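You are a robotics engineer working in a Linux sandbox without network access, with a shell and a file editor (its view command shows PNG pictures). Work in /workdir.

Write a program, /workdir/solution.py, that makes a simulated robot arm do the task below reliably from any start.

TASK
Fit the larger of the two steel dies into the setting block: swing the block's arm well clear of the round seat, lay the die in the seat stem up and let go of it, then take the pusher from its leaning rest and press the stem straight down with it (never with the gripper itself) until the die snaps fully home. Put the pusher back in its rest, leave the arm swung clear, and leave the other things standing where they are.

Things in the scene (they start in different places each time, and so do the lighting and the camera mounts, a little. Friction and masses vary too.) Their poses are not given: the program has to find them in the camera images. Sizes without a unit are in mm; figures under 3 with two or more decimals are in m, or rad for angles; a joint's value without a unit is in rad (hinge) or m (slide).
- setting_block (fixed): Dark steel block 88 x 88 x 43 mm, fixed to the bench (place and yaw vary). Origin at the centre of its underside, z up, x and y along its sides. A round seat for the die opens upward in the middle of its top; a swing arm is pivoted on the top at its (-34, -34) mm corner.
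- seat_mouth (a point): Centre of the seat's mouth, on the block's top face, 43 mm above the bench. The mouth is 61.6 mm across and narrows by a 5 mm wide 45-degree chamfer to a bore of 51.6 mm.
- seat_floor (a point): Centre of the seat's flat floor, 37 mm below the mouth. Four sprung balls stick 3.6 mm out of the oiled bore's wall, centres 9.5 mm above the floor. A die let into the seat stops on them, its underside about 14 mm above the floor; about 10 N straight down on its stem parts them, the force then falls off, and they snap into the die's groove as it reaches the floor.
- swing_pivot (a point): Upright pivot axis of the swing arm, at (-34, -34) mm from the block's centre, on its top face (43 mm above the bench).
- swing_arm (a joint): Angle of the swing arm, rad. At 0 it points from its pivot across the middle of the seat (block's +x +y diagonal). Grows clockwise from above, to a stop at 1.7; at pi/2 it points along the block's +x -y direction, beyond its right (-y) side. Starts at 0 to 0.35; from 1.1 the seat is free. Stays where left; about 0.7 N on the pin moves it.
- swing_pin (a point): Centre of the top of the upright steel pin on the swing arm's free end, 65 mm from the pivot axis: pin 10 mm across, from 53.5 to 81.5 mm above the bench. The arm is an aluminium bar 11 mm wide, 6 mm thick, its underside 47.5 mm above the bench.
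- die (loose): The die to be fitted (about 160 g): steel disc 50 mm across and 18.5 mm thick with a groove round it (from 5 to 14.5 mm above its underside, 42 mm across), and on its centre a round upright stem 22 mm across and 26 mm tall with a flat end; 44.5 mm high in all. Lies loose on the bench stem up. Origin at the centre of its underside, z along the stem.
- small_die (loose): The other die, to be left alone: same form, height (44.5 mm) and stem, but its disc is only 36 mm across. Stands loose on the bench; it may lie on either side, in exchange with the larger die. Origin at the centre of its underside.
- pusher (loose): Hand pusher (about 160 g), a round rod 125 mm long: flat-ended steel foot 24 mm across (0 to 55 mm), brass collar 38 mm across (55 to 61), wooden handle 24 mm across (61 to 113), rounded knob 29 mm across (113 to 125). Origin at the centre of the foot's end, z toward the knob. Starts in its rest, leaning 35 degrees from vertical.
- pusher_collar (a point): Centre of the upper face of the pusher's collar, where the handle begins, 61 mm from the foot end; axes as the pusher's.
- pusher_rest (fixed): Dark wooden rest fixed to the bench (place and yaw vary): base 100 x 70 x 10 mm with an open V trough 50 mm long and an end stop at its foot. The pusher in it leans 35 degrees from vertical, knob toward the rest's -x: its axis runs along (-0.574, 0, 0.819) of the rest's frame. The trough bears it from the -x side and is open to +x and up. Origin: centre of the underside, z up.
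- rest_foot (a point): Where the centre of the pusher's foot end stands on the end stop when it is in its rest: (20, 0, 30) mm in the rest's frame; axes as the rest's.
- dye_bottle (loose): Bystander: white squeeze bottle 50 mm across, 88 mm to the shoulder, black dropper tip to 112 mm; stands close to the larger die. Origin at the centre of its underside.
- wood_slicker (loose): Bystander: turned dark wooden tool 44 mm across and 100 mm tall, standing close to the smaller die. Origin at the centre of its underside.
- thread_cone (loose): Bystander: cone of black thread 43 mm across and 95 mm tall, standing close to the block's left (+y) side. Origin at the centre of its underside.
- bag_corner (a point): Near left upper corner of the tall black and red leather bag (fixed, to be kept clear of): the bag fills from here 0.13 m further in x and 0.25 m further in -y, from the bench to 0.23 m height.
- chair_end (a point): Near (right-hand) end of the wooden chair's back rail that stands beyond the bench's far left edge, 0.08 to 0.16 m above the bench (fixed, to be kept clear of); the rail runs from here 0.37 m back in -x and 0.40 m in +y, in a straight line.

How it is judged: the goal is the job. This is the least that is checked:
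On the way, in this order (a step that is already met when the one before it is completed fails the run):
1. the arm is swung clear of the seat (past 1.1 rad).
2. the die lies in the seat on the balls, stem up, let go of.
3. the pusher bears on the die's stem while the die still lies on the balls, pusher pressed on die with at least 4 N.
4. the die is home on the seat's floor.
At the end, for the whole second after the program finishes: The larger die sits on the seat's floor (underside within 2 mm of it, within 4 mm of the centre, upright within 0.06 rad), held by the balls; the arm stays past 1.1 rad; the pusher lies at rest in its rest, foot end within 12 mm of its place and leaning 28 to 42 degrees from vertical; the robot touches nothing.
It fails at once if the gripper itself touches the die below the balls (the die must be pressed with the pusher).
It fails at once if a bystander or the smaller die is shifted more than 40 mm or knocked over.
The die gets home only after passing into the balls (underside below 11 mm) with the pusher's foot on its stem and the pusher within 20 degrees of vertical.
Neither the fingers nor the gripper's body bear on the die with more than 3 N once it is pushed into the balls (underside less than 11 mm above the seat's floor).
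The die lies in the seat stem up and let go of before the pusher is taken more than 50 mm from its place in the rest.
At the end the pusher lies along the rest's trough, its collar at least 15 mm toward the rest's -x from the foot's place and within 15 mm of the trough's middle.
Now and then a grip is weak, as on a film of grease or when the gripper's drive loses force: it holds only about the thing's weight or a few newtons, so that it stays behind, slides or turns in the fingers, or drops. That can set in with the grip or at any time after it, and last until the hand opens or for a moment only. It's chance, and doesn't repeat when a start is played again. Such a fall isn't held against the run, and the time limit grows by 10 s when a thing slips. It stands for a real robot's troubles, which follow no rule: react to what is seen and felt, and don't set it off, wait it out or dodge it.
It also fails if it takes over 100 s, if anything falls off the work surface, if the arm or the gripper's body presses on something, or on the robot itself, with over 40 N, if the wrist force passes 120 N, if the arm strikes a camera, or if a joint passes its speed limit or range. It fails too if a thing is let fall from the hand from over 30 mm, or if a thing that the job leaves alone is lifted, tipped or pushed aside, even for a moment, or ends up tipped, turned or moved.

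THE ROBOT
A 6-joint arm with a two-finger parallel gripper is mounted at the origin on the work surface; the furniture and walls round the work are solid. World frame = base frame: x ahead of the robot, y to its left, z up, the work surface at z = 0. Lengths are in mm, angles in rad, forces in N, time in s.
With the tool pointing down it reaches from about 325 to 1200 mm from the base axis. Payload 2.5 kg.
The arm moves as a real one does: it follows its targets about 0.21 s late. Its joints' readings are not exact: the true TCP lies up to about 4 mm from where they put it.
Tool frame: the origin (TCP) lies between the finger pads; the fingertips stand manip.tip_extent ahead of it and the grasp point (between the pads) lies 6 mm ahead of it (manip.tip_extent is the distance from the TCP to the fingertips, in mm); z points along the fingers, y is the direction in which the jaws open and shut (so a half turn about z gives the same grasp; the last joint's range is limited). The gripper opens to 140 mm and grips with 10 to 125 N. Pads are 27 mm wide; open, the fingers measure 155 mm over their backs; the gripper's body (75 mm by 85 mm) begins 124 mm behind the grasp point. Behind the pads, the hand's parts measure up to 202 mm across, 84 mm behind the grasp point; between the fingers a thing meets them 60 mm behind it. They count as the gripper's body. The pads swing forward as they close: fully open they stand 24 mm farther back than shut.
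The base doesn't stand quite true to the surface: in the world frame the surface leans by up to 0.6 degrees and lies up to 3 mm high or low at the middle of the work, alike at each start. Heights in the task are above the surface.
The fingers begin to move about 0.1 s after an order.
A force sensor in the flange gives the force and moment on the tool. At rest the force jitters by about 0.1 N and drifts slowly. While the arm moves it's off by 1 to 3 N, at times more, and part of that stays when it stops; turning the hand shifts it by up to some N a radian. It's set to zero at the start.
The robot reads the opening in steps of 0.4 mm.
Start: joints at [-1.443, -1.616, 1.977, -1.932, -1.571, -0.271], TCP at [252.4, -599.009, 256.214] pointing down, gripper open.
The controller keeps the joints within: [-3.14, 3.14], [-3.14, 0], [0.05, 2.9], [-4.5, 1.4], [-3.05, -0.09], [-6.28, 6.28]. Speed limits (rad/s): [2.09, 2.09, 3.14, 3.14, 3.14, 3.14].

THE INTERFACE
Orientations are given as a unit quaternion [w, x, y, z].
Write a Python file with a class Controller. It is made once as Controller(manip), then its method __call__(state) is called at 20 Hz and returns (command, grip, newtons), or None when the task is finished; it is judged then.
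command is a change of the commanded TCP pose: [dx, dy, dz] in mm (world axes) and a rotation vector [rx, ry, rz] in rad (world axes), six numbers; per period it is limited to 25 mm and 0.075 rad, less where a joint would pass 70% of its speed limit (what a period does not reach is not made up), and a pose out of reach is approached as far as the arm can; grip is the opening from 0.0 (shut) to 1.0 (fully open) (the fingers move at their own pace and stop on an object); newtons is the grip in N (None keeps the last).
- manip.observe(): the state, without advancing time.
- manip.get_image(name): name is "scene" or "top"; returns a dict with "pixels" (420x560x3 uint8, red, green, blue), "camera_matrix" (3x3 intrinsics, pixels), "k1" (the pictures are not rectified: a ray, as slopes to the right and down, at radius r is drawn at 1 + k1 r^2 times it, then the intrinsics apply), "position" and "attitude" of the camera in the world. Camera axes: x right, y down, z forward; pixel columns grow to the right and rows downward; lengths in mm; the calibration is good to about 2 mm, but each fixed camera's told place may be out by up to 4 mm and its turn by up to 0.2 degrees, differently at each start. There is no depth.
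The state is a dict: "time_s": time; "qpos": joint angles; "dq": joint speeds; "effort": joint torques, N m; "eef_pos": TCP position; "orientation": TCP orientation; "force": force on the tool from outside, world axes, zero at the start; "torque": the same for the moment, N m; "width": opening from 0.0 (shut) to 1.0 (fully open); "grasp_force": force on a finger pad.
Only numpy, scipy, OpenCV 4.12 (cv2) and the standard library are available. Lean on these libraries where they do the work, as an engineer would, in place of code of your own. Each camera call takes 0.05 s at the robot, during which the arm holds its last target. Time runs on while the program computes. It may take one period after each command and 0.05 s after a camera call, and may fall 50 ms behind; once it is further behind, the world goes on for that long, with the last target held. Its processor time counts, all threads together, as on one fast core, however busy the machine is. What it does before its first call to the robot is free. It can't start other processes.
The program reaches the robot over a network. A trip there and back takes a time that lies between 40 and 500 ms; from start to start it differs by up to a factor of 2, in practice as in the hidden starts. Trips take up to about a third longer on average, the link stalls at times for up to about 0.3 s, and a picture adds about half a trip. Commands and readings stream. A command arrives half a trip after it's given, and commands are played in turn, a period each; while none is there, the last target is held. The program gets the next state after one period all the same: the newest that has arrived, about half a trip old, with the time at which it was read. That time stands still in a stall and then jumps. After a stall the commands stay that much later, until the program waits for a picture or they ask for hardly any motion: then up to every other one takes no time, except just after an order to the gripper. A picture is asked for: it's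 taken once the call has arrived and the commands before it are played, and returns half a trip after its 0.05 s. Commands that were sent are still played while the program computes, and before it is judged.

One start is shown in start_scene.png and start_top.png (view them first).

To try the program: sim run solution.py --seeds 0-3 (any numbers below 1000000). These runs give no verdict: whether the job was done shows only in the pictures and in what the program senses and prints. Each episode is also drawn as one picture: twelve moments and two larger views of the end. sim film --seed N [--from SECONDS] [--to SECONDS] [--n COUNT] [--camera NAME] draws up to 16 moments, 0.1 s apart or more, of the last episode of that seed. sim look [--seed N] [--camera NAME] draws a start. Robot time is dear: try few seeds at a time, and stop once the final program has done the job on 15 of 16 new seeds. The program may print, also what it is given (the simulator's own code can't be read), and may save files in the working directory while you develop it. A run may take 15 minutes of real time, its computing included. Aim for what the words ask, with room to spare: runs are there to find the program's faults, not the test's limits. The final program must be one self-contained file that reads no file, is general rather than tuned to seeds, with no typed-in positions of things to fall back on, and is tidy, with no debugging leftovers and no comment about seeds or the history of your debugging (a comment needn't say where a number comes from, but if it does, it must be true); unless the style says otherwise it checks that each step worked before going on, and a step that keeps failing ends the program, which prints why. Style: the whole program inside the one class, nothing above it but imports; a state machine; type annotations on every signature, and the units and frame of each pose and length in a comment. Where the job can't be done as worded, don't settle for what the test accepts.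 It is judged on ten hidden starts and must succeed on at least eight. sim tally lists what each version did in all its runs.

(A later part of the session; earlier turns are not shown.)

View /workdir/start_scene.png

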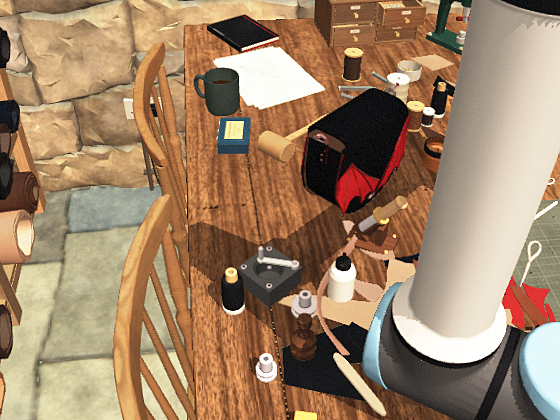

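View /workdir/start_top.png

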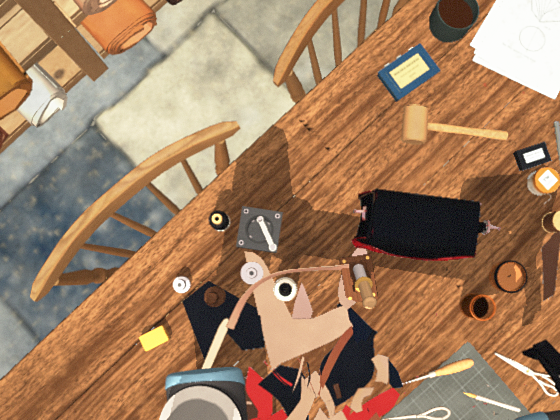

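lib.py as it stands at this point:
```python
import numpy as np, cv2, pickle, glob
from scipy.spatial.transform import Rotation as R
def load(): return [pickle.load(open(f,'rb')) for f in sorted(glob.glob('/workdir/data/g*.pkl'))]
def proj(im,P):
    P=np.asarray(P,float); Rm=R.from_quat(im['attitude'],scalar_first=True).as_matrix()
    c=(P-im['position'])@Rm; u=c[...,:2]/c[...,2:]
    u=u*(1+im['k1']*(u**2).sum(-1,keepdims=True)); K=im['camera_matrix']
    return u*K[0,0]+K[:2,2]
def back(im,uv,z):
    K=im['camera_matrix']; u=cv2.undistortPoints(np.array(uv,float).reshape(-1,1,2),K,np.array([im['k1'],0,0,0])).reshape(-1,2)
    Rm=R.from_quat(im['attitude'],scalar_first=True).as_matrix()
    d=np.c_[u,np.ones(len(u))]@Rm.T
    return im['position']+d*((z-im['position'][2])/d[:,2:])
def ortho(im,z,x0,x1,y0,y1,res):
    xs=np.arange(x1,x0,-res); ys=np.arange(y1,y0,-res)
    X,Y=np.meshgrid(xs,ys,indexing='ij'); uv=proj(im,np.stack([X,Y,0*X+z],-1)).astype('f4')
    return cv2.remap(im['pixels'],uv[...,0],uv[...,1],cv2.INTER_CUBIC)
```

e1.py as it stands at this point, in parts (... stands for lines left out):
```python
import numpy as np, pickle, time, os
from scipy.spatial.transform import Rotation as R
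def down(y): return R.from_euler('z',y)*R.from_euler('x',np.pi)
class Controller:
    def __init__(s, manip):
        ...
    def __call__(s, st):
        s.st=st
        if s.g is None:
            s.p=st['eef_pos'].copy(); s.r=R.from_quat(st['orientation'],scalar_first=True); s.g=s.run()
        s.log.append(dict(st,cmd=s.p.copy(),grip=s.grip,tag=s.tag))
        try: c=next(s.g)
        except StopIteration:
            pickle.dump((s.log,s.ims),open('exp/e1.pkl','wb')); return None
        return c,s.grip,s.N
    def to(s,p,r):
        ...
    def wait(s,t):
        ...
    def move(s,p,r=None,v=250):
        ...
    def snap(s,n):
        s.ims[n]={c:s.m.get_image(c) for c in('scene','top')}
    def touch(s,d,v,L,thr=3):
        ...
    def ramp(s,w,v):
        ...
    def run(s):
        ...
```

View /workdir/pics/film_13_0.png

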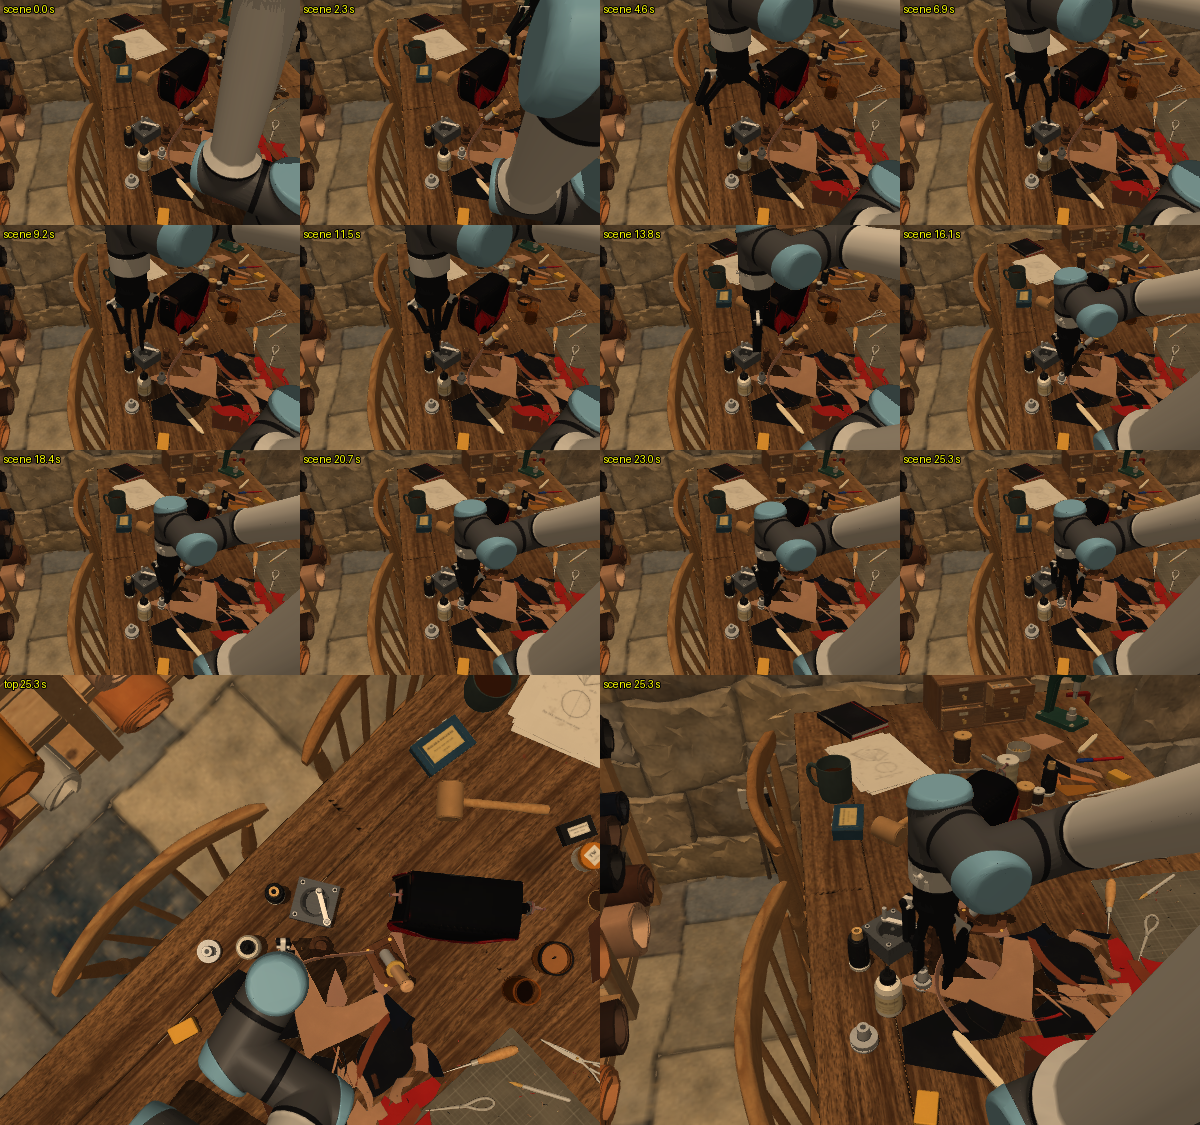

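```bash
cd /workdir; sed -i "s|        s.ims\[n\]={c:s.m.get_image(c) for c in('scene','top')}|&; pickle.dump((s.log,s.ims),open('exp/e1.pkl','wb'))|" e1.py; sim run e1.py --seeds 1; python3 -c "
from lib import *
L,I=pickle.load(open('exp/e1.pkl','rb'))
np.set_printoptions(precision=2,suppress=True,linewidth=200)
for i,l in enumerate(L):
    if l['tag'] in('touch','close') or i%8==0: print(i,l['tag'],round(l['time_s'],2),l['cmd'],l['eef_pos']-l['cmd'],l['force'],l['torque']*1000//1,round(l['grip']*140,1),round(l['width']*140,1),round(l['grasp_force'],1))
t=[v['scene']['pixels'][...,::-1] for v in I.values()]+[I['park']['top']['pixels'][...,::-1]]
cv2.imwrite('t.png',np.vstack([np.hstack(t[i:i+3]) for i in range(0,9,3)]))
"
```

View /workdir/t.png

```text
seed 1: ran (37.78 s)
  peaks (forces smoothed over 0.04 s; joint_speed as a share of its limit): {'wrist_N': 30.27, 'joint_speed': 0.33}
seed 1 drawn, picture: /workdir/pics/film_14_1.png
1 run
0  0.0 [ 252.4  -599.01  256.21] [0. 0. 0.] [0. 0. 0.] [8. 5. 3.] 140.0 139.8 0.0
8  0.34 [ 268.8  -556.95  276.03] [-14.67 -37.52 -17.77] [-0.15 -0.93 -0.07] [-87.  37.  -1.] 140.0 139.8 0.0
16  0.73 [ 301.86 -472.18  315.98] [-27.8  -72.33 -33.83] [-0.23  0.6  -2.03] [-46.  23.   2.] 140.0 139.8 0.0
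24  1.14 [ 327.34 -406.82  346.78] [-20.1  -53.6  -24.77] [ 0.08  1.55 -1.17] [ 49. -28.  21.] 140.0 139.8 0.0
32  1.53 [ 331.91 -390.47  349.62] [ -4.29 -16.38  -2.56] [1.84 3.09 0.45] [107. -39.  47.] 140.0 139.8 0.0
40  1.93 [ 341.69 -341.55  347.66] [ -8.66 -43.45   1.67] [ 2.75  1.74 -0.45] [-56.   4.  55.] 140.0 139.8 0.0
48  2.33 [ 357.39 -263.03  344.52] [-13.49 -69.34   2.9 ] [2.13 1.44 0.34] [-38.  -3.  50.] 140.0 139.8 0.0
56  2.73 [ 376.31 -168.43  340.74] [-15.89 -83.54   3.52] [1.41 1.5  0.54] [-18.   5.  48.] 140.0 139.8 0.0
64  3.13 [395.74 -71.29 336.85] [-15.99 -85.84   3.52] [1.06 2.17 1.04] [ -1. -21.  54.] 140.0 139.8 0.0
72  3.53 [412.97  14.85 333.41] [-14.08 -76.29   3.08] [ 0.01  2.42 -0.59] [ 33. -15.  45.] 140.0 139.8 0.0
80  3.92 [425.29  76.46 330.94] [-10.72 -57.69   2.37] [ 1.31  3.19 -1.08] [ 31. -19.  50.] 140.0 139.8 0.0
88  4.33 [430. 100. 330.] [ -3.86 -20.76   0.87] [1.98 2.57 0.44] [ 69. -11.  35.] 140.0 139.8 0.0
96 w140 4.72 [430. 100. 330.] [-0.23 -1.18  0.05] [2.32 2.68 0.01] [ 34. -10.  48.] 140.0 139.8 0.0
104 w140 5.12 [430. 100. 330.] [ 0.01 -0.02  0.02] [2.46 2.32 0.55] [-11. -14.  44.] 140.0 139.8 0.0
112 w140 5.53 [430. 100. 330.] [-0.01 -0.    0.01] [2.54 2.42 0.79] [  1. -10.  56.] 140.0 139.8 0.0
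120 w60 6.47 [430. 100. 330.] [0.   0.   0.02] [ 2.39  2.72 -0.09] [ -7. -29.  61.] 60.0 126.2 0.0
128 w60 6.87 [430. 100. 330.] [0.   0.   0.02] [2.38 2.5  0.29] [ -9. -17.  53.] 60.0 60.0 0.0
136 w60 7.26 [430. 100. 330.] [-0.    0.02  0.01] [2.31 2.53 0.4 ] [-11. -15.  52.] 60.0 60.0 0.0
144 w24 8.16 [430. 100. 330.] [ 0.   -0.01  0.01] [2.6  2.81 0.28] [ -5. -19.  52.] 24.0 60.0 0.0
152 w24 8.57 [430. 100. 330.] [-0.01  0.   -0.  ] [2.09 2.45 0.48] [ -3. -15.  53.] 24.0 23.9 0.0
160 w24 8.98 [430. 100. 330.] [-0.01  0.01  0.02] [2.23 2.76 0.52] [-15. -16.  46.] 24.0 23.9 0.0
168 w0 9.91 [430. 100. 330.] [ 0.01 -0.    0.01] [2.33 2.31 0.69] [ -7. -26.  57.] 0.0 23.9 0.0
176 w0 10.32 [430. 100. 330.] [-0.   -0.    0.02] [2.37 2.4  0.7 ] [ -3. -25.  65.] 0.0 0.0 0.0
184 w0 10.72 [430. 100. 330.] [-0.02  0.   -0.  ] [2.13 2.5  0.53] [-10. -26.  55.] 0.0 0.0 0.0
192 w0 11.11 [430. 100. 330.] [-0.   -0.   -0.02] [2.58 2.7  0.78] [ -6. -22.  61.] 0.0 0.0 0.0
200 mv 12.04 [429.65  95.24 325.88] [0.34 4.32 3.79] [3.02 2.29 0.47] [ -4. -34.  50.] 0.0 0.0 0.0
208 mv 12.44 [428.71  82.43 314.78] [ 0.84 11.12  9.64] [2.79 3.39 0.94] [  7. -21.  69.] 0.0 0.0 0.0
216 mv 12.85 [427.34  63.75 298.58] [ 1.2  15.81 13.73] [3.39 6.12 0.45] [ 22. -17. 108.] 0.0 0.0 0.0
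224 mv 13.24 [425.7   41.38 279.2 ] [ 1.49 19.33 16.79] [4.24 7.83 0.34] [ 34. -21. 145.] 0.0 0.0 0.0
232 mv 13.64 [423.95  17.51 258.51] [ 1.59 20.62 17.87] [ 2.63  9.87 -0.33] [ 40. -22. 166.] 0.0 0.0 0.0
240 mv 14.04 [422.25  -5.68 238.41] [ 1.58 19.99 17.36] [ 1.12 11.31  1.08] [ 48.  -6. 185.] 0.0 0.0 0.0
248 mv 14.44 [420.76 -26.   220.8 ] [ 1.37 17.49 15.19] [-2.22 13.7  -0.79] [ 46.   5. 192.] 0.0 0.0 0.0
256 mv 14.84 [419.64 -41.27 207.57] [ 1.02 13.28 11.46] [-3.53 14.21  0.77] [ 59.  17. 195.] 0.0 0.0 0.0
264 mv 15.25 [419.05 -49.3  200.61] [0.52 6.83 5.92] [-5.2  13.8  -0.46] [ 41.  14. 164.] 0.0 0.0 0.0
272 mv 15.65 [419.   -50.   165.45] [ 0.07  0.74 34.97] [-6.28 13.39  0.2 ] [ 47.  39. 160.] 0.0 0.0 0.0
280 mv 16.05 [419.   -50.    83.23] [ 0.87 -0.5  71.66] [-6.21 13.09  0.15] [ 58.  23. 150.] 0.0 0.0 0.0
288 mv 16.43 [419.  -50.   81.5] [ 0.1  -0.08  7.16] [-6.05 13.41 -0.22] [ 71.  31. 147.] 0.0 0.0 0.0
296 mv 16.84 [419.  -50.   81.5] [-0.   -0.    0.18] [-6.33 13.06  0.38] [ 74.  36. 173.] 0.0 0.0 0.0
302 touch 17.14 [419.   -50.    81.25] [-0.    0.01  0.26] [-6.34 12.98  0.44] [ 55.  30. 158.] 0.0 0.0 0.0
303 touch 17.2 [419. -50.  81.] [-0.   -0.    0.52] [-6.2  12.96  0.55] [ 60.  33. 173.] 0.0 0.0 0.0
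304 touch 17.24 [419.   -50.    80.75] [-0.01 -0.01  0.76] [-6.14 13.32  0.37] [ 73.  35. 171.] 0.0 0.0 0.0
305 touch 17.29 [419.  -50.   80.5] [-0.01  0.01  1.  ] [-6.33 13.02  0.41] [ 66.  39. 164.] 0.0 0.0 0.0
306 touch 17.35 [419.   -50.    80.25] [-0.   -0.    1.23] [-6.33 13.24  0.16] [ 66.  28. 153.] 0.0 0.0 0.0
307 touch 17.39 [419. -50.  80.] [0.   0.   1.41] [-6.14 12.94  0.47] [ 68.  21. 162.] 0.0 0.0 0.0
308 touch 17.44 [419.   -50.    79.75] [ 0.01 -0.    1.54] [-6.3  13.14  0.66] [ 59.  26. 170.] 0.0 0.0 0.0
309 touch 17.5 [419.  -50.   79.5] [ 0.02 -0.02  1.61] [-6.09 13.23  0.36] [ 68.  28. 154.] 0.0 0.0 0.0
310 touch 17.55 [419.   -50.    79.25] [0.   0.01 1.64] [-6.29 13.24  0.43] [ 67.  26. 162.] 0.0 0.0 0.0
311 touch 17.59 [419. -50.  79.] [0.01 0.   1.72] [-6.01 13.44  0.57] [ 62.  24. 160.] 0.0 0.0 0.0
312 touch 17.64 [419.   -50.    78.75] [0.01 0.   1.75] [-6.28 13.35  0.26] [ 58.  35. 167.] 0.0 0.0 0.0
313 touch 17.68 [419.  -50.   78.5] [-0.01  0.02  1.79] [-6.65 13.34  0.18] [ 71.  28. 156.] 0.0 0.0 0.0
314 touch 17.74 [419.   -50.    78.25] [-0.    0.02  1.76] [-6.13 13.96  0.26] [ 70.  21. 164.] 0.0 0.0 0.0
315 touch 17.79 [419. -50.  78.] [-0.01 -0.    1.76] [-6.02 13.71  0.45] [ 70.  12. 172.] 0.0 0.0 0.0
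316 touch 17.84 [419.   -50.    77.75] [0.   0.   1.78] [-6.13 13.97  0.61] [ 74.  25. 166.] 0.0 0.0 0.0
317 touch 17.89 [419.  -50.   77.5] [ 0.02 -0.    1.8 ] [-6.09 13.7   0.92] [ 75.  40. 158.] 0.0 0.0 0.0
318 touch 17.93 [419.   -50.    77.25] [ 0.01 -0.    1.83] [-6.24 14.06  0.57] [ 66.  22. 174.] 0.0 0.0 0.0
319 touch 17.99 [419. -50.  77.] [ 0.   -0.01  1.79] [-6.32 13.51  0.32] [ 72.  35. 167.] 0.0 0.0 0.0
320 touch 18.04 [419.   -50.    76.75] [-0.01  0.01  1.77] [-6.38 13.52  0.32] [ 67.  31. 168.] 0.0 0.0 0.0
321 touch 18.09 [419.  -50.   76.5] [-0.01  0.    1.78] [-5.92 12.97  0.67] [ 57.  28. 162.] 0.0 0.0 0.0
322 touch 18.15 [419.   -50.    76.25] [ 0.02 -0.01  1.74] [-6.02 13.13  0.41] [ 63.  24. 167.] 0.0 0.0 0.0
323 touch 18.18 [419. -50.  76.] [-0.01  0.01  1.81] [-6.14 13.1   0.93] [ 60.  23. 157.] 0.0 0.0 0.0
324 touch 18.24 [419.   -50.    75.75] [-0.   -0.    1.78] [-5.96 13.03  0.93] [ 60.  18. 155.] 0.0 0.0 0.0
325 touch 18.3 [419.  -50.   75.5] [-0.01  0.01  1.72] [-5.82 13.02  0.56] [ 62.  24. 164.] 0.0 0.0 0.0
326 touch 18.34 [419.   -50.    75.25] [-0.01  0.01  1.79] [-5.8  13.14  0.8 ] [ 60.  22. 154.] 0.0 0.0 0.0
327 touch 18.4 [419. -50.  75.] [0.   0.02 1.74] [-5.75 12.91  0.5 ] [ 62.  22. 160.] 0.0 0.0 0.0
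328 touch 18.44 [419.   -50.    74.75] [-0.01 -0.    1.77] [-6.39 13.2   1.03] [ 70.  28. 161.] 0.0 0.0 0.0
329 touch 18.49 [419.  -50.   74.5] [0.01 0.   1.78] [-6.58 13.16  0.75] [ 62.  28. 160.] 0.0 0.0 0.0
330 touch 18.55 [419.   -50.    74.25] [0.01 0.   1.75] [-6.37 13.18  0.56] [ 57.  30. 177.] 0.0 0.0 0.0
331 touch 18.6 [419. -50.  74.] [-0.01  0.    1.73] [-6.44 13.18  0.38] [ 60.  23. 161.] 0.0 0.0 0.0
332 touch 18.64 [419.   -50.    73.75] [-0.03  0.01  1.76] [-5.8  12.91  0.74] [ 69.  20. 163.] 0.0 0.0 0.0
333 touch 18.69 [419.  -50.   73.5] [-0.02  0.    1.77] [-5.57 12.94  0.36] [ 71.  19. 160.] 0.0 0.0 0.0
334 touch 18.75 [419.   -50.    73.25] [-0.01  0.01  1.73] [-5.81 12.73  0.61] [ 55.  29. 144.] 0.0 0.0 0.0
335 touch 18.78 [419. -50.  73.] [-0.01 -0.01  1.82] [-6.39 13.11  0.28] [ 67.  33. 156.] 0.0 0.0 0.0
336 touch 18.85 [419.   -50.    72.75] [-0.01  0.03  1.73] [-5.44 13.16  0.6 ] [ 65.  26. 153.] 0.0 0.0 0.0
337 touch 18.89 [419.  -50.   72.5] [ 0.   -0.01  1.78] [-6.06 12.75  0.47] [ 59.  29. 166.] 0.0 0.0 0.0
338 touch 18.95 [419.   -50.    72.25] [-0.01  0.02  1.73] [-5.57 12.76  0.14] [ 63.  29. 160.] 0.0 0.0 0.0
339 touch 18.99 [419. -50.  72.] [-0.01  0.02  1.77] [-5.72 12.83  0.45] [ 58.  29. 150.] 0.0 0.0 0.0
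340 touch 19.04 [419.   -50.    71.75] [ 0.01 -0.01  1.81] [-5.91 12.4   0.2 ] [ 60.  17. 165.] 0.0 0.0 0.0
341 touch 19.08 [419.  -50.   71.5] [0.   0.   1.82] [-5.97 12.6   0.5 ] [ 66.  38. 157.] 0.0 0.0 0.0
342 touch 19.15 [419.   -50.    71.25] [-0.01 -0.    1.74] [-6.05 12.45  0.13] [ 55.  33. 160.] 0.0 0.0 0.0
343 touch 19.18 [419. -50.  71.] [-0.01  0.01  1.83] [-6.43 12.54  0.58] [ 64.  43. 153.] 0.0 0.0 0.0
344 touch 19.23 [419.   -50.    70.75] [-0.01  0.    1.82] [-5.75 12.53  0.26] [ 66.  26. 150.] 0.0 0.0 0.0
345 touch 19.29 [419.  -50.   70.5] [-0.02  0.    1.77] [-5.53 13.01  0.02] [ 57.  23. 148.] 0.0 0.0 0.0
346 touch 19.33 [419.   -50.    70.25] [ 0.01 -0.    1.82] [-5.94 12.78  0.58] [ 64.  29. 151.] 0.0 0.0 0.0
347 touch 19.39 [419. -50.  70.] [-0.   -0.    1.78] [-5.4  12.76  0.03] [ 66.  12. 146.] 0.0 0.0 0.0
348 touch 19.44 [419.   -50.    69.75] [0.01 0.   1.79] [-5.67 13.04  0.01] [ 65.  22. 150.] 0.0 0.0 0.0
349 touch 19.49 [419.  -50.   69.5] [-0.03  0.02  1.75] [-5.55 12.72  0.57] [ 62.  14. 152.] 0.0 0.0 0.0
350 touch 19.54 [419.   -50.    69.25] [-0.03  0.02  1.77] [-6.07 12.29  0.34] [ 54.  25. 158.] 0.0 0.0 0.0
351 touch 19.6 [419. -50.  69.] [0.   0.01 1.75] [-5.96 12.84  0.62] [ 54.  27. 157.] 0.0 0.0 0.0
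352 touch 19.64 [419.   -50.    68.75] [-0.01  0.01  1.78] [-6.25 12.51  0.63] [ 62.  31. 160.] 0.0 0.0 0.0
353 touch 19.7 [419.  -50.   68.5] [-0.    0.    1.74] [-6.4  12.61  0.64] [ 57.  29. 169.] 0.0 0.0 0.0
354 touch 19.73 [419.   -50.    68.25] [-0.03  0.01  1.84] [-6.55 13.17  0.15] [ 69.  34. 159.] 0.0 0.0 0.0
355 touch 19.78 [419. -50.  68.] [-0.01  0.01  1.81] [-6.32 12.5   0.52] [ 70.  26. 166.] 0.0 0.0 0.0
356 touch 19.83 [419.   -50.    67.75] [-0.01  0.02  1.81] [-6.18 12.78 -0.06] [ 57.  36. 171.] 0.0 0.0 0.0
357 touch 19.89 [419.  -50.   67.5] [0.01 0.01 1.8 ] [-6.19 13.13 -0.11] [ 51.  33. 167.] 0.0 0.0 0.0
358 touch 19.95 [419.   -50.    67.25] [-0.02  0.01  1.72] [-6.18 12.97  0.39] [ 49.  24. 159.] 0.0 0.0 0.0
359 touch 19.99 [419. -50.  67.] [-0.    0.01  1.78] [-6.19 12.72  0.25] [ 65.  30. 165.] 0.0 0.0 0.0
360 touch 20.04 [419.   -50.    66.75] [-0.    0.01  1.78] [-6.55 12.78  0.54] [ 60.  28. 162.] 0.0 0.0 0.0
361 touch 20.09 [419.  -50.   66.5] [0.   0.01 1.78] [-6.09 13.07 -0.13] [ 61.  32. 156.] 0.0 0.0 0.0
362 touch 20.12 [419.   -50.    66.25] [-0.01  0.01  1.86] [-6.46 13.2   0.37] [ 47.  35. 162.] 0.0 0.0 0.0
363 touch 20.18 [419. -50.  66.] [-0.02  0.    1.81] [-6.22 12.83  0.18] [ 60.  30. 165.] 0.0 0.0 0.0
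364 touch 20.25 [419.   -50.    65.75] [-0.01  0.    1.73] [-6.03 12.91  0.17] [ 59.  34. 172.] 0.0 0.0 0.0
365 touch 20.3 [419.  -50.   65.5] [ 0.   -0.01  1.75] [-6.38 13.06 -0.32] [ 44.  32. 159.] 0.0 0.0 0.0
366 touch 20.35 [419.   -50.    65.25] [ 0.01 -0.    1.75] [-6.01 13.   -0.02] [ 58.  41. 156.] 0.0 0.0 0.0
367 touch 20.4 [419. -50.  65.] [-0.    0.01  1.74] [-6.32 12.92 -0.07] [ 56.  24. 152.] 0.0 0.0 0.0
368 touch 20.44 [419.   -50.    64.75] [-0.   -0.    1.79] [-5.68 13.36 -0.02] [ 48.  29. 158.] 0.0 0.0 0.0
369 touch 20.49 [419.  -50.   64.5] [-0.01  0.01  1.78] [-5.89 13.14  0.17] [ 42.  34. 160.] 0.0 0.0 0.0
370 touch 20.54 [419.   -50.    64.25] [ 0.07 -0.04  1.85] [-7.04 13.87  7.2 ] [321. 464. 155.] 0.0 0.0 3.3
371 touch 20.59 [419.   -50.    64.25] [ 0.28 -0.16  1.81] [-7.63 13.52 10.66] [397. 627. 154.] 0.0 0.0 5.0
372 touch 20.64 [419.   -50.    64.25] [ 0.49 -0.29  1.76] [-8.4  14.21 14.26] [484. 837. 155.] 0.0 0.0 6.9
373 touch 20.69 [419.   -50.    64.25] [ 0.7  -0.43  1.73] [-9.14 13.96 18.31] [ 585. 1018.  149.] 0.0 0.0 8.8
374 touch 20.75 [419.   -50.    64.25] [ 0.94 -0.56  1.68] [-9.9  14.53 22.41] [ 695. 1245.  148.] 0.0 0.0 11.0
375 touch 20.77 [419.   -50.    64.25] [ 1.02 -0.64  1.65] [-10.19  14.97  24.07] [ 724. 1313.  154.] 0.0 0.0 11.7
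376 touch 20.84 [419.   -50.    64.25] [ 1.23 -0.74  1.61] [-10.5   14.99  26.74] [ 783. 1455.  150.] 0.0 0.0 13.1
377 touch 20.89 [419.   -50.    64.25] [ 1.35 -0.8   1.59] [-10.84  15.13  27.5 ] [ 806. 1526.  142.] 0.0 0.0 13.7
378 touch 20.93 [419.   -50.    64.25] [ 1.41 -0.84  1.59] [-10.65  15.2   28.24] [ 819. 1553.  137.] 0.0 0.0 14.1
379 touch 20.99 [419.   -50.    64.25] [ 1.47 -0.87  1.6 ] [-10.61  15.42  28.66] [ 835. 1596.  148.] 0.0 0.0 14.4
380 touch 21.03 [419.   -50.    64.25] [ 1.49 -0.89  1.58] [-11.13  15.58  29.15] [ 852. 1594.  139.] 0.0 0.0 14.5
381 touch 21.1 [419.   -50.    64.25] [ 1.53 -0.93  1.59] [-10.94  15.27  29.55] [ 851. 1617.  134.] 0.0 0.0 14.7
382 touch 21.15 [419.   -50.    64.25] [ 1.54 -0.92  1.58] [-10.9   15.29  29.29] [ 858. 1618.  130.] 0.0 0.0 14.7
383 touch 21.19 [419.   -50.    64.25] [ 1.54 -0.92  1.58] [-10.77  15.56  29.87] [ 857. 1620.  138.] 0.0 0.0 14.7
384 touch 21.24 [419.   -50.    64.25] [ 1.55 -0.94  1.58] [-10.44  15.26  29.95] [ 848. 1630.  139.] 0.0 0.0 14.8
385 touch 21.29 [419.   -50.    64.25] [ 1.56 -0.93  1.58] [-10.68  15.39  30.01] [ 865. 1648.  136.] 0.0 0.0 14.8
386 touch 21.34 [419.   -50.    64.25] [ 1.55 -0.93  1.57] [-11.19  15.48  29.54] [ 877. 1658.  134.] 0.0 0.0 14.9
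387 touch 21.4 [419.   -50.    64.25] [ 1.54 -0.94  1.57] [-10.79  15.77  29.75] [ 871. 1674.  132.] 0.0 0.0 14.9
388 touch 21.43 [419.   -50.    64.25] [ 1.57 -0.93  1.6 ] [-11.32  15.58  30.12] [ 884. 1668.  138.] 0.0 0.0 14.9
389 touch 21.49 [419.   -50.    64.25] [ 1.55 -0.94  1.57] [-11.1   15.52  29.84] [ 877. 1680.  134.] 0.0 0.0 14.9
390 touch 21.55 [419.   -50.    64.25] [ 1.54 -0.93  1.55] [-10.96  15.79  30.15] [ 879. 1680.  149.] 0.0 0.0 14.9
392 up 22.18 [419.   -50.    66.87] [ 1.56 -0.94 -1.04] [-11.    15.4   29.87] [ 880. 1664.  130.] 0.0 0.0 14.9
400 up 22.57 [419. -50.  85.] [ -0.05   0.01 -13.09] [-5.83 13.75 -0.44] [ 62.  32. 155.] 56.0 0.0 0.0
408 up 22.97 [419. -50.  85.] [ 0.06 -0.02 -0.62] [-6.09 13.73 -0.06] [ 53.  27. 166.] 56.0 45.2 0.0
416 up 23.37 [419.  -50.   83.9] [ 0.   -0.01  1.1 ] [-5.99 13.34 -0.05] [ 50.  28. 152.] 56.0 55.9 0.0
424 up 23.76 [419. -50.  53.] [ 0.24 -0.12 25.78] [-5.71 13.05  1.03] [ 49.  24. 153.] 56.0 55.9 0.0
432 up 24.17 [419. -50.  53.] [-0.09  0.04  1.75] [-6.44 13.69  0.8 ] [ 73.  28. 159.] 56.0 55.9 0.0
440 up 24.56 [419. -50.  53.] [-0.01 -0.    0.07] [-6.25 13.48  0.41] [ 62.  17. 154.] 56.0 55.9 0.0
445 close 24.82 [419. -50.  53.] [-0.01  0.02  0.01] [-6.28 13.52  0.6 ] [ 65.  35. 171.] 56.0 55.9 0.0
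446 close 24.87 [419. -50.  53.] [-0.02  0.02 -0.  ] [-6.22 13.57  0.57] [ 68.  34. 164.] 55.2 55.9 0.0
447 close 24.93 [419. -50.  53.] [-0.02  0.01  0.  ] [-6.49 13.64  0.27] [ 66.  33. 151.] 54.4 55.9 0.0
448 close 24.97 [419. -50.  53.] [0.   0.01 0.01] [-6.19 13.52  0.57] [ 62.  25. 169.] 53.6 55.9 0.0
449 close 25.01 [419. -50.  53.] [-0.02  0.01 -0.01] [-5.8  13.29  0.53] [ 57.  36. 171.] 52.8 55.9 0.0
450 close 25.07 [419. -50.  53.] [-0.01 -0.    0.01] [-6.   13.48  0.67] [ 63.  26. 161.] 52.0 55.9 0.0
451 close 25.12 [419. -50.  53.] [-0.    0.02  0.01] [-6.54 13.48  0.29] [ 64.  31. 175.] 51.2 55.1 0.0
452 close 25.17 [419. -50.  53.] [-0.01  0.01  0.01] [-6.33 13.4   0.52] [ 65.  31. 159.] 50.4 54.3 0.0
453 close 25.23 [419. -50.  53.] [-0.01  0.    0.01] [-6.47 13.29  0.44] [ 65.  31. 158.] 49.6 53.6 0.0
454 close 25.27 [419. -50.  53.] [ 0.01 -0.    0.02] [-6.28 13.23  0.81] [ 68.  18. 157.] 48.8 52.8 0.0
455 close 25.32 [419. -50.  53.] [0.01 0.   0.02] [-5.72 13.31  0.38] [ 59.  29. 163.] 48.0 52.1 0.0
456 close 25.37 [419. -50.  53.] [-0.03  0.02 -0.01] [-6.39 13.26  0.43] [ 66.  29. 161.] 47.2 51.3 0.0
457 close 25.41 [419. -50.  53.] [-0.02  0.01 -0.  ] [-6.18 13.43  0.15] [ 60.  25. 173.] 46.4 50.5 0.0
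458 close 25.48 [419. -50.  53.] [-0.01  0.01  0.  ] [-6.04 13.76  0.51] [ 70.  27. 169.] 45.5 49.8 0.0
459 close 25.52 [419. -50.  53.] [-0.01 -0.01  0.01] [-6.09 13.55  0.5 ] [ 71.  31. 157.] 44.7 48.6 0.0
460 close 25.57 [419. -50.  53.] [-0.01  0.01  0.01] [-6.25 13.43  0.46] [ 63.  30. 161.] 43.9 47.9 0.0
461 close 25.62 [419. -50.  53.] [-0.01  0.02  0.01] [-6.15 13.74  0.32] [ 64.  25. 150.] 43.1 47.1 0.0
462 close 25.68 [419. -50.  53.] [ 0.   -0.    0.02] [-6.19 13.47  0.29] [ 66.  18. 181.] 42.3 46.4 0.0
463 close 25.73 [419. -50.  53.] [-0.    0.01  0.01] [-6.07 13.72  0.67] [ 63.  19. 160.] 41.5 45.6 0.0
464 close 25.77 [419. -50.  53.] [-0.01  0.    0.01] [-6.14 13.67  0.76] [ 61.  30. 164.] 40.7 44.8 0.0
465 close 25.82 [419. -50.  53.] [-0.01  0.    0.01] [-6.22 13.43  0.41] [ 63.  32. 163.] 39.9 44.1 0.0
466 close 25.87 [419. -50.  53.] [-0.02  0.02 -0.02] [-6.4  13.84  0.28] [ 71.  30. 167.] 39.1 43.3 0.0
467 close 25.93 [419. -50.  53.] [-0.01  0.02 -0.  ] [-5.61 13.65  0.51] [ 65.  42. 155.] 38.3 42.2 0.0
468 close 25.96 [419. -50.  53.] [-0.    0.01  0.02] [-6.24 13.55  0.22] [ 68.  28. 164.] 37.5 41.4 0.0
469 close 26.02 [419. -50.  53.] [-0.    0.01  0.01] [-6.28 13.68  0.13] [ 55.  32. 170.] 36.7 40.7 0.0
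470 close 26.07 [419. -50.  53.] [0.01 0.01 0.02] [-6.35 13.59  0.41] [ 60.  22. 161.] 35.9 39.9 0.0
471 close 26.11 [419. -50.  53.] [-0.02  0.01  0.  ] [-6.29 13.41  0.53] [ 64.  34. 166.] 35.1 39.1 0.0
472 close 26.17 [419. -50.  53.] [-0.01  0.01  0.01] [-6.26 13.61  0.58] [ 65.  27. 157.] 34.3 38.4 0.0
473 close 26.22 [419. -50.  53.] [-0.01 -0.01  0.02] [-6.05 13.45  0.51] [ 66.  28. 169.] 33.5 37.6 0.0
474 close 26.27 [419. -50.  53.] [-0.01  0.01 -0.  ] [-6.03 13.44  0.55] [ 57.  26. 157.] 32.7 36.9 0.0
475 close 26.32 [419. -50.  53.] [-0.03  0.01 -0.  ] [-6.03 13.4   0.56] [ 65.  32. 156.] 31.9 36.1 0.0
476 close 26.37 [419. -50.  53.] [-0.    0.    0.01] [-6.06 13.63  0.57] [ 68.  29. 162.] 31.1 35.0 0.0
477 close 26.43 [419. -50.  53.] [-0.02  0.01  0.01] [-6.26 13.44  0.51] [ 63.  32. 159.] 30.3 34.2 0.0
478 close 26.47 [419. -50.  53.] [-0.03  0.02 -0.01] [-6.18 13.68  0.3 ] [ 70.  31. 168.] 29.5 33.4 0.0
479 close 26.52 [419. -50.  53.] [-0.01  0.    0.01] [-6.3  13.77  0.4 ] [ 71.  26. 162.] 28.7 32.7 0.0
480 close 26.57 [419. -50.  53.] [-0.01  0.01  0.01] [-5.96 13.68  0.36] [ 65.  26. 163.] 27.9 31.9 0.0
481 close 26.61 [419. -50.  53.] [-0.01  0.01  0.01] [-6.37 13.41  0.13] [ 67.  31. 166.] 27.1 31.2 0.0
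482 close 26.68 [419. -50.  53.] [-0.02  0.02 -0.01] [-6.06 13.43  0.7 ] [ 52.  34. 165.] 26.3 30.4 0.0
483 close 26.73 [419. -50.  53.] [ 0.01 -0.01  0.02] [-6.08 13.49  0.34] [ 69.  29. 159.] 25.5 29.6 0.0
484 close 26.77 [419. -50.  53.] [-0.    0.    0.02] [-6.18 13.46  0.56] [ 60.  39. 154.] 24.6 28.9 0.0
485 close 26.8 [419. -50.  53.] [-0.01  0.01  0.  ] [-6.38 13.25  0.62] [ 62.  38. 163.] 23.8 28.1 0.0
486 close 26.8 [419. -50.  53.] [-0.01  0.01  0.  ] [-6.38 13.25  0.62] [ 62.  38. 163.] 23.0 28.1 0.0
487 close 26.8 [419. -50.  53.] [-0.01  0.01  0.  ] [-6.38 13.25  0.62] [ 62.  38. 163.] 22.2 28.1 0.0
488 close 26.98 [419. -50.  53.] [-0.01  0.    0.01] [-6.1  13.49  0.4 ] [ 69.  26. 158.] 21.4 25.5 0.0
489 close 27.02 [419. -50.  53.] [ 0.   -0.02  0.03] [-6.07 13.68  0.5 ] [ 55.  21. 159.] 20.6 24.7 0.0
490 close 27.07 [419. -50.  53.] [ 0.02 -0.    0.03] [-5.78 13.28  0.66] [ 72. -41. 158.] 19.8 24.7 0.1
491 close 27.12 [419. -50.  53.] [ 0.02 -0.01  0.04] [-6.41 13.2   0.52] [ 63.  73. 153.] 19.0 23.9 0.0
492 close 27.17 [419. -50.  53.] [ 0.03 -0.03  0.04] [-5.76 13.42  0.62] [  56. -146.  161.] 18.2 23.6 0.4
493 close 27.23 [419. -50.  53.] [ 0.03 -0.    0.04] [-6.02 13.27  0.37] [ 64.  52. 163.] 17.4 22.4 0.0
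494 close 27.26 [419. -50.  53.] [0.01 0.01 0.03] [-6.33 13.16  0.19] [ 62.  34. 162.] 16.6 22.4 0.0
495 close 27.32 [419. -50.  53.] [ 0.02 -0.02  0.04] [-6.71 13.85  3.44] [201. 272. 155.] 15.8 21.3 6.9
496 close 27.38 [419. -50.  53.] [ 0.08 -0.05  0.1 ] [-7.09 14.02  4.08] [226. 341. 160.] 15.0 20.5 15.6
497 close 27.41 [419. -50.  53.] [ 0.1  -0.06  0.11] [-6.89 14.11  3.03] [176. 248. 151.] 15.0 20.5 17.0
498 close 27.47 [419. -50.  53.] [ 0.11 -0.05  0.13] [-6.91 13.91  3.3 ] [181. 250. 160.] 15.0 20.1 19.6
499 close 27.52 [419. -50.  53.] [ 0.13 -0.08  0.15] [-6.65 13.81  3.24] [185. 246. 163.] 15.0 20.1 19.6
500 close 27.57 [419. -50.  53.] [ 0.11 -0.05  0.13] [-7.01 13.86  3.09] [182. 251. 147.] 15.0 20.1 19.6
501 close 27.62 [419. -50.  53.] [ 0.12 -0.07  0.14] [-6.38 13.89  3.22] [175. 254. 154.] 15.0 20.1 19.6
502 close 27.67 [419. -50.  53.] [ 0.11 -0.08  0.13] [-6.71 13.86  3.38] [182. 248. 159.] 15.0 20.1 19.6
503 close 27.72 [419. -50.  53.] [ 0.12 -0.07  0.14] [-6.65 13.99  3.  ] [176. 244. 152.] 15.0 20.1 19.6
504 close 27.77 [419. -50.  53.] [ 0.12 -0.08  0.13] [-6.86 14.07  3.28] [182. 248. 154.] 15.0 20.1 19.6
505 close 27.82 [419. -50.  53.] [ 0.12 -0.07  0.14] [-6.59 13.92  3.24] [168. 252. 152.] 15.0 20.1 19.6
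506 close 27.87 [419. -50.  53.] [ 0.1  -0.06  0.11] [-6.9  14.07  2.98] [171. 246. 157.] 15.0 20.1 19.6
507 close 27.92 [419. -50.  53.] [ 0.13 -0.05  0.14] [-6.91 13.94  3.11] [176. 245. 143.] 15.0 20.1 19.6
508 close 27.98 [419. -50.  53.] [ 0.12 -0.07  0.14] [-6.79 13.96  3.19] [183. 249. 168.] 15.0 20.1 19.6
509 close 28.02 [419. -50.  53.] [ 0.13 -0.08  0.14] [-6.64 14.06  2.95] [168. 241. 160.] 15.0 20.1 19.6
510 close 28.07 [419. -50.  53.] [ 0.12 -0.07  0.13] [-6.73 13.9   3.35] [171. 245. 163.] 15.0 20.1 19.6
511 close 28.12 [419. -50.  53.] [ 0.12 -0.07  0.14] [-6.69 13.89  3.4 ] [182. 239. 163.] 15.0 20.1 19.6
512 close 28.17 [419. -50.  53.] [ 0.11 -0.07  0.13] [-6.66 14.    3.2 ] [176. 247. 161.] 15.0 20.1 19.6
513 close 28.21 [419. -50.  53.] [ 0.12 -0.08  0.14] [-6.35 14.08  3.43] [168. 242. 154.] 15.0 20.1 19.6
514 close 28.27 [419. -50.  53.] [ 0.14 -0.07  0.16] [-6.68 13.94  3.36] [173. 251. 154.] 15.0 20.1 19.6
515 close 28.32 [419. -50.  53.] [ 0.13 -0.08  0.15] [-6.51 13.8   3.19] [181. 248. 158.] 15.0 20.1 19.6
516 close 28.35 [419. -50.  53.] [ 0.12 -0.07  0.14] [-6.6  14.01  3.24] [179. 240. 163.] 15.0 20.1 19.6
520 lift 29.07 [419.   -50.    76.77] [  0.12  -0.06 -23.6 ] [-6.17 13.36  1.74] [ 68.  40. 159.] 15.0 20.1 19.5
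528 lift 29.49 [419. -50. 110.] [  0.28  -0.16 -20.41] [-6.26 13.04 -1.59] [ 82.  28. 171.] 15.0 20.1 19.5
536 lift 29.88 [419. -50. 110.] [-0.06  0.03 -0.85] [-6.06 13.42 -2.53] [ 65.  42. 158.] 15.0 20.1 19.5
544 lift 30.27 [419. -50. 110.] [-0.13  0.09 -0.15] [-6.05 13.25 -2.34] [ 65.  31. 153.] 15.0 20.1 19.5
552 down 31.19 [419.   -50.    60.63] [ 0.1  -0.05 45.38] [-5.73 13.68 -0.57] [ 91.  31. 157.] 15.0 20.1 19.5
560 down 31.59 [419.  -50.   53.5] [-0.12  0.06  7.15] [-6.12 13.52 -2.67] [ 94.  44. 161.] 15.0 20.1 19.5
568 down 31.98 [419.  -50.   53.5] [-0.16  0.1   0.11] [-6.27 13.78 -1.27] [ 88.  24. 160.] 56.0 20.1 19.5
576 down 32.4 [419.  -50.   53.5] [-0.    0.02  0.01] [-6.4  13.16  0.34] [ 56.  37. 169.] 56.0 55.9 0.0
584 down 32.79 [419.   -50.    72.53] [ -0.02   0.   -19.03] [-6.65 13.39  0.22] [ 61.  19. 165.] 56.0 55.9 0.0
592 down 33.19 [419.   -50.   168.85] [  0.23  -0.15 -83.57] [-6.04 13.1  -1.32] [ 52.  31. 167.] 56.0 55.9 0.0
600 down 33.58 [418.79 -50.67 220.14] [  1.38  -0.03 -44.54] [-7.44 13.92  0.43] [ 44.  31. 176.] 56.0 55.9 0.0
608 down 33.99 [404.37 -96.02 229.86] [ 13.18  40.73 -10.7 ] [-5.03 13.08  0.51] [154.   6. 160.] 56.0 55.9 0.0
616 down 34.39 [ 376.41 -184.    248.71] [ 25.1  77.  -16.6] [-4.88 13.79 -0.39] [123.  -4. 175.] 56.0 55.9 0.0
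624 down 34.79 [ 347.64 -274.49  268.1 ] [ 26.36  79.16 -16.97] [-2.41 12.92  0.4 ] [ 60.   3. 186.] 56.0 55.9 0.0
632 down 35.2 [ 330.84 -327.36  279.43] [14.95 44.44 -9.44] [-0.23 10.96 -0.86] [ -9.  36. 190.] 56.0 55.9 0.0
640 down 35.58 [ 330. -330.  280.] [ 1.57  4.44 -0.91] [ 0.61 10.67  0.14] [-19.  23. 173.] 56.0 55.9 0.0
```

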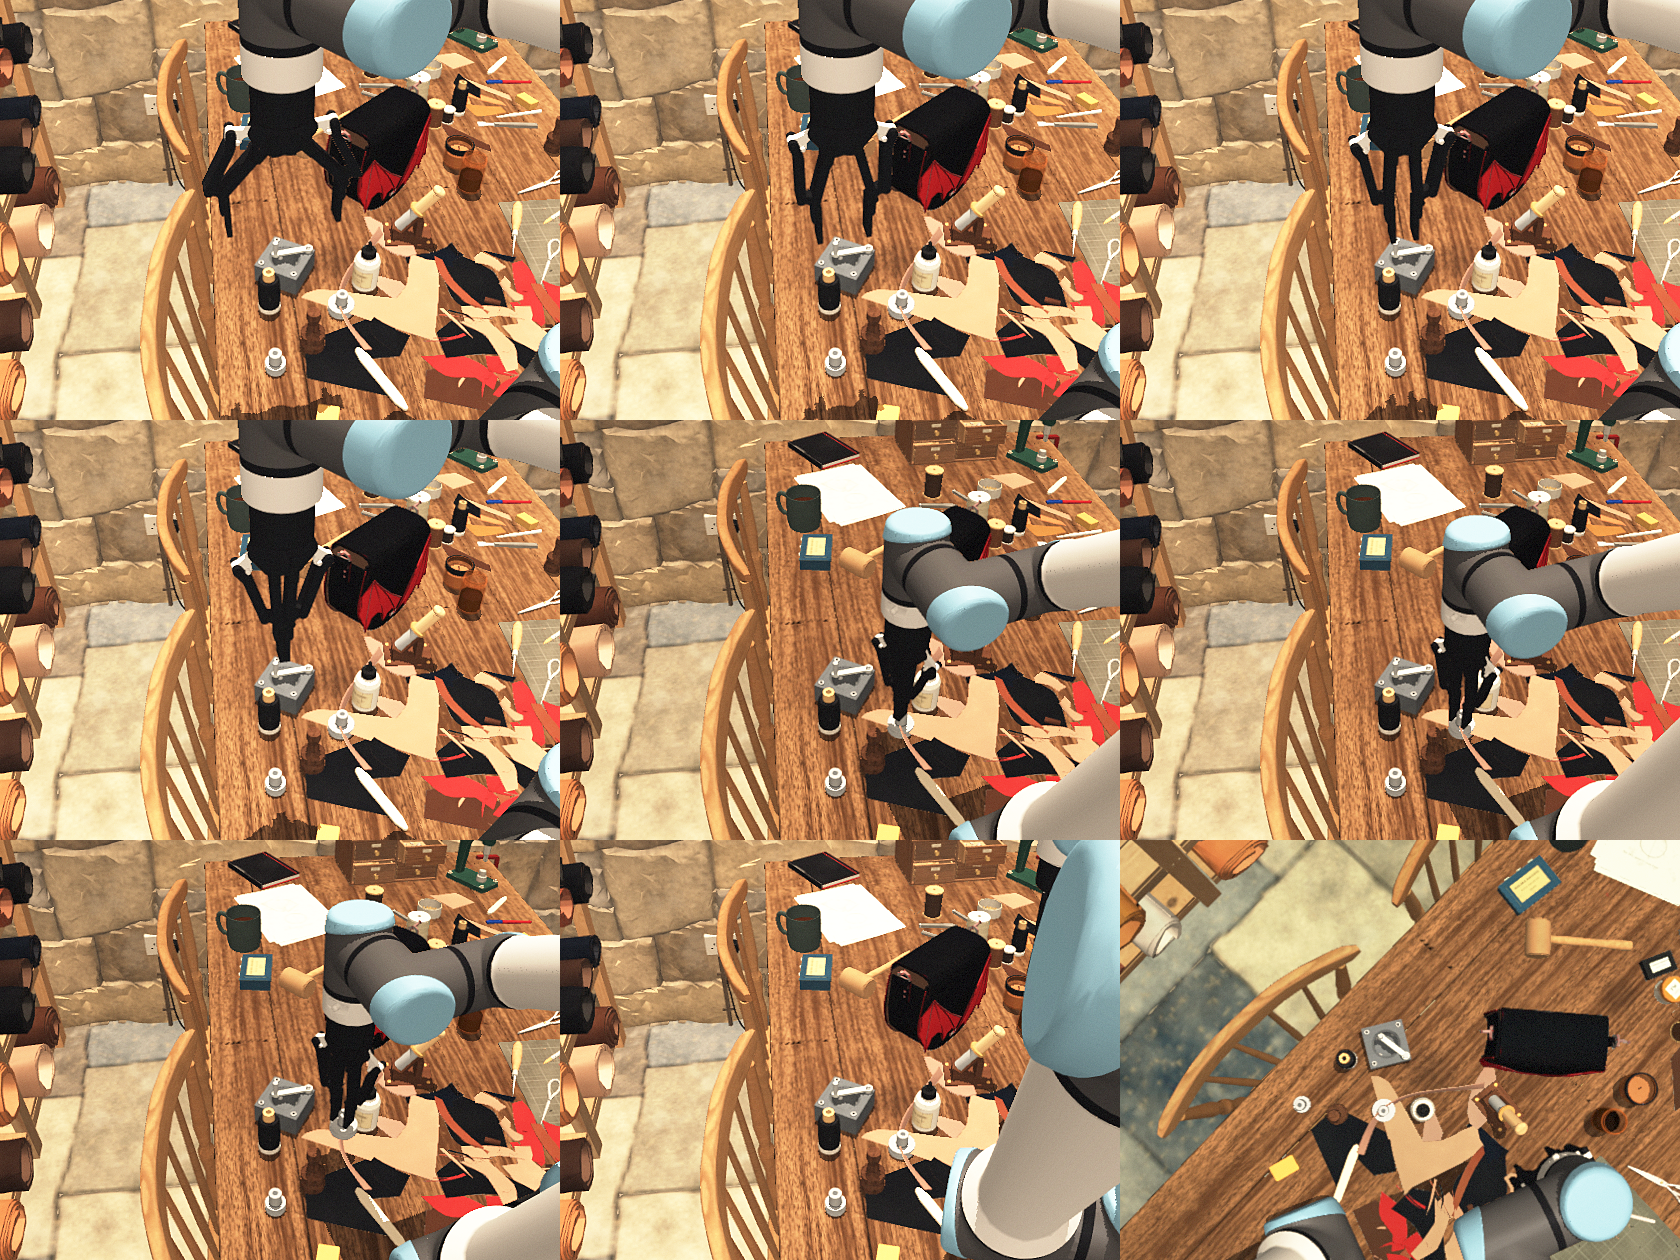

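```bash
cd /workdir; python3 -c "
from lib import *
D=load()
def grid(im,z,x0,x1,y0,y1,res,step=20):
    o=ortho(im,z,x0,x1,y0,y1,res)[...,::-1].copy()
    for x in range(x0,x1,step):
        cv2.putText(o,str(x),(0,int((x1-x)/res)),0,.4,(0,255,0)); 
        for y in range(y0,y1,step): cv2.circle(o,(int((y1-y)/res),int((x1-x)/res)),1,(0,255,0),-1)
    for y in range(y0,y1,step): cv2.putText(o,str(y),(int((y1-y)/res),10),0,.35,(0,255,0))
    return o
a=grid(D[4]['top'],230,400,680,-420,-140,.4)
b=grid(D[4]['top'],10,300,580,-420,-140,.4)
c=cv2.resize(D[4]['scene']['pixels'][70:270,280:480,::-1],(700,700),interpolation=cv2.INTER_CUBIC)
d=cv2.resize(D[1]['scene']['pixels'][170:260,350:440,::-1],(700,700),interpolation=cv2.INTER_CUBIC)
cv2.imwrite('t.png',np.vstack([np.hstack([a,b]),np.hstack([c,d])]))
"
```

View /workdir/t.png

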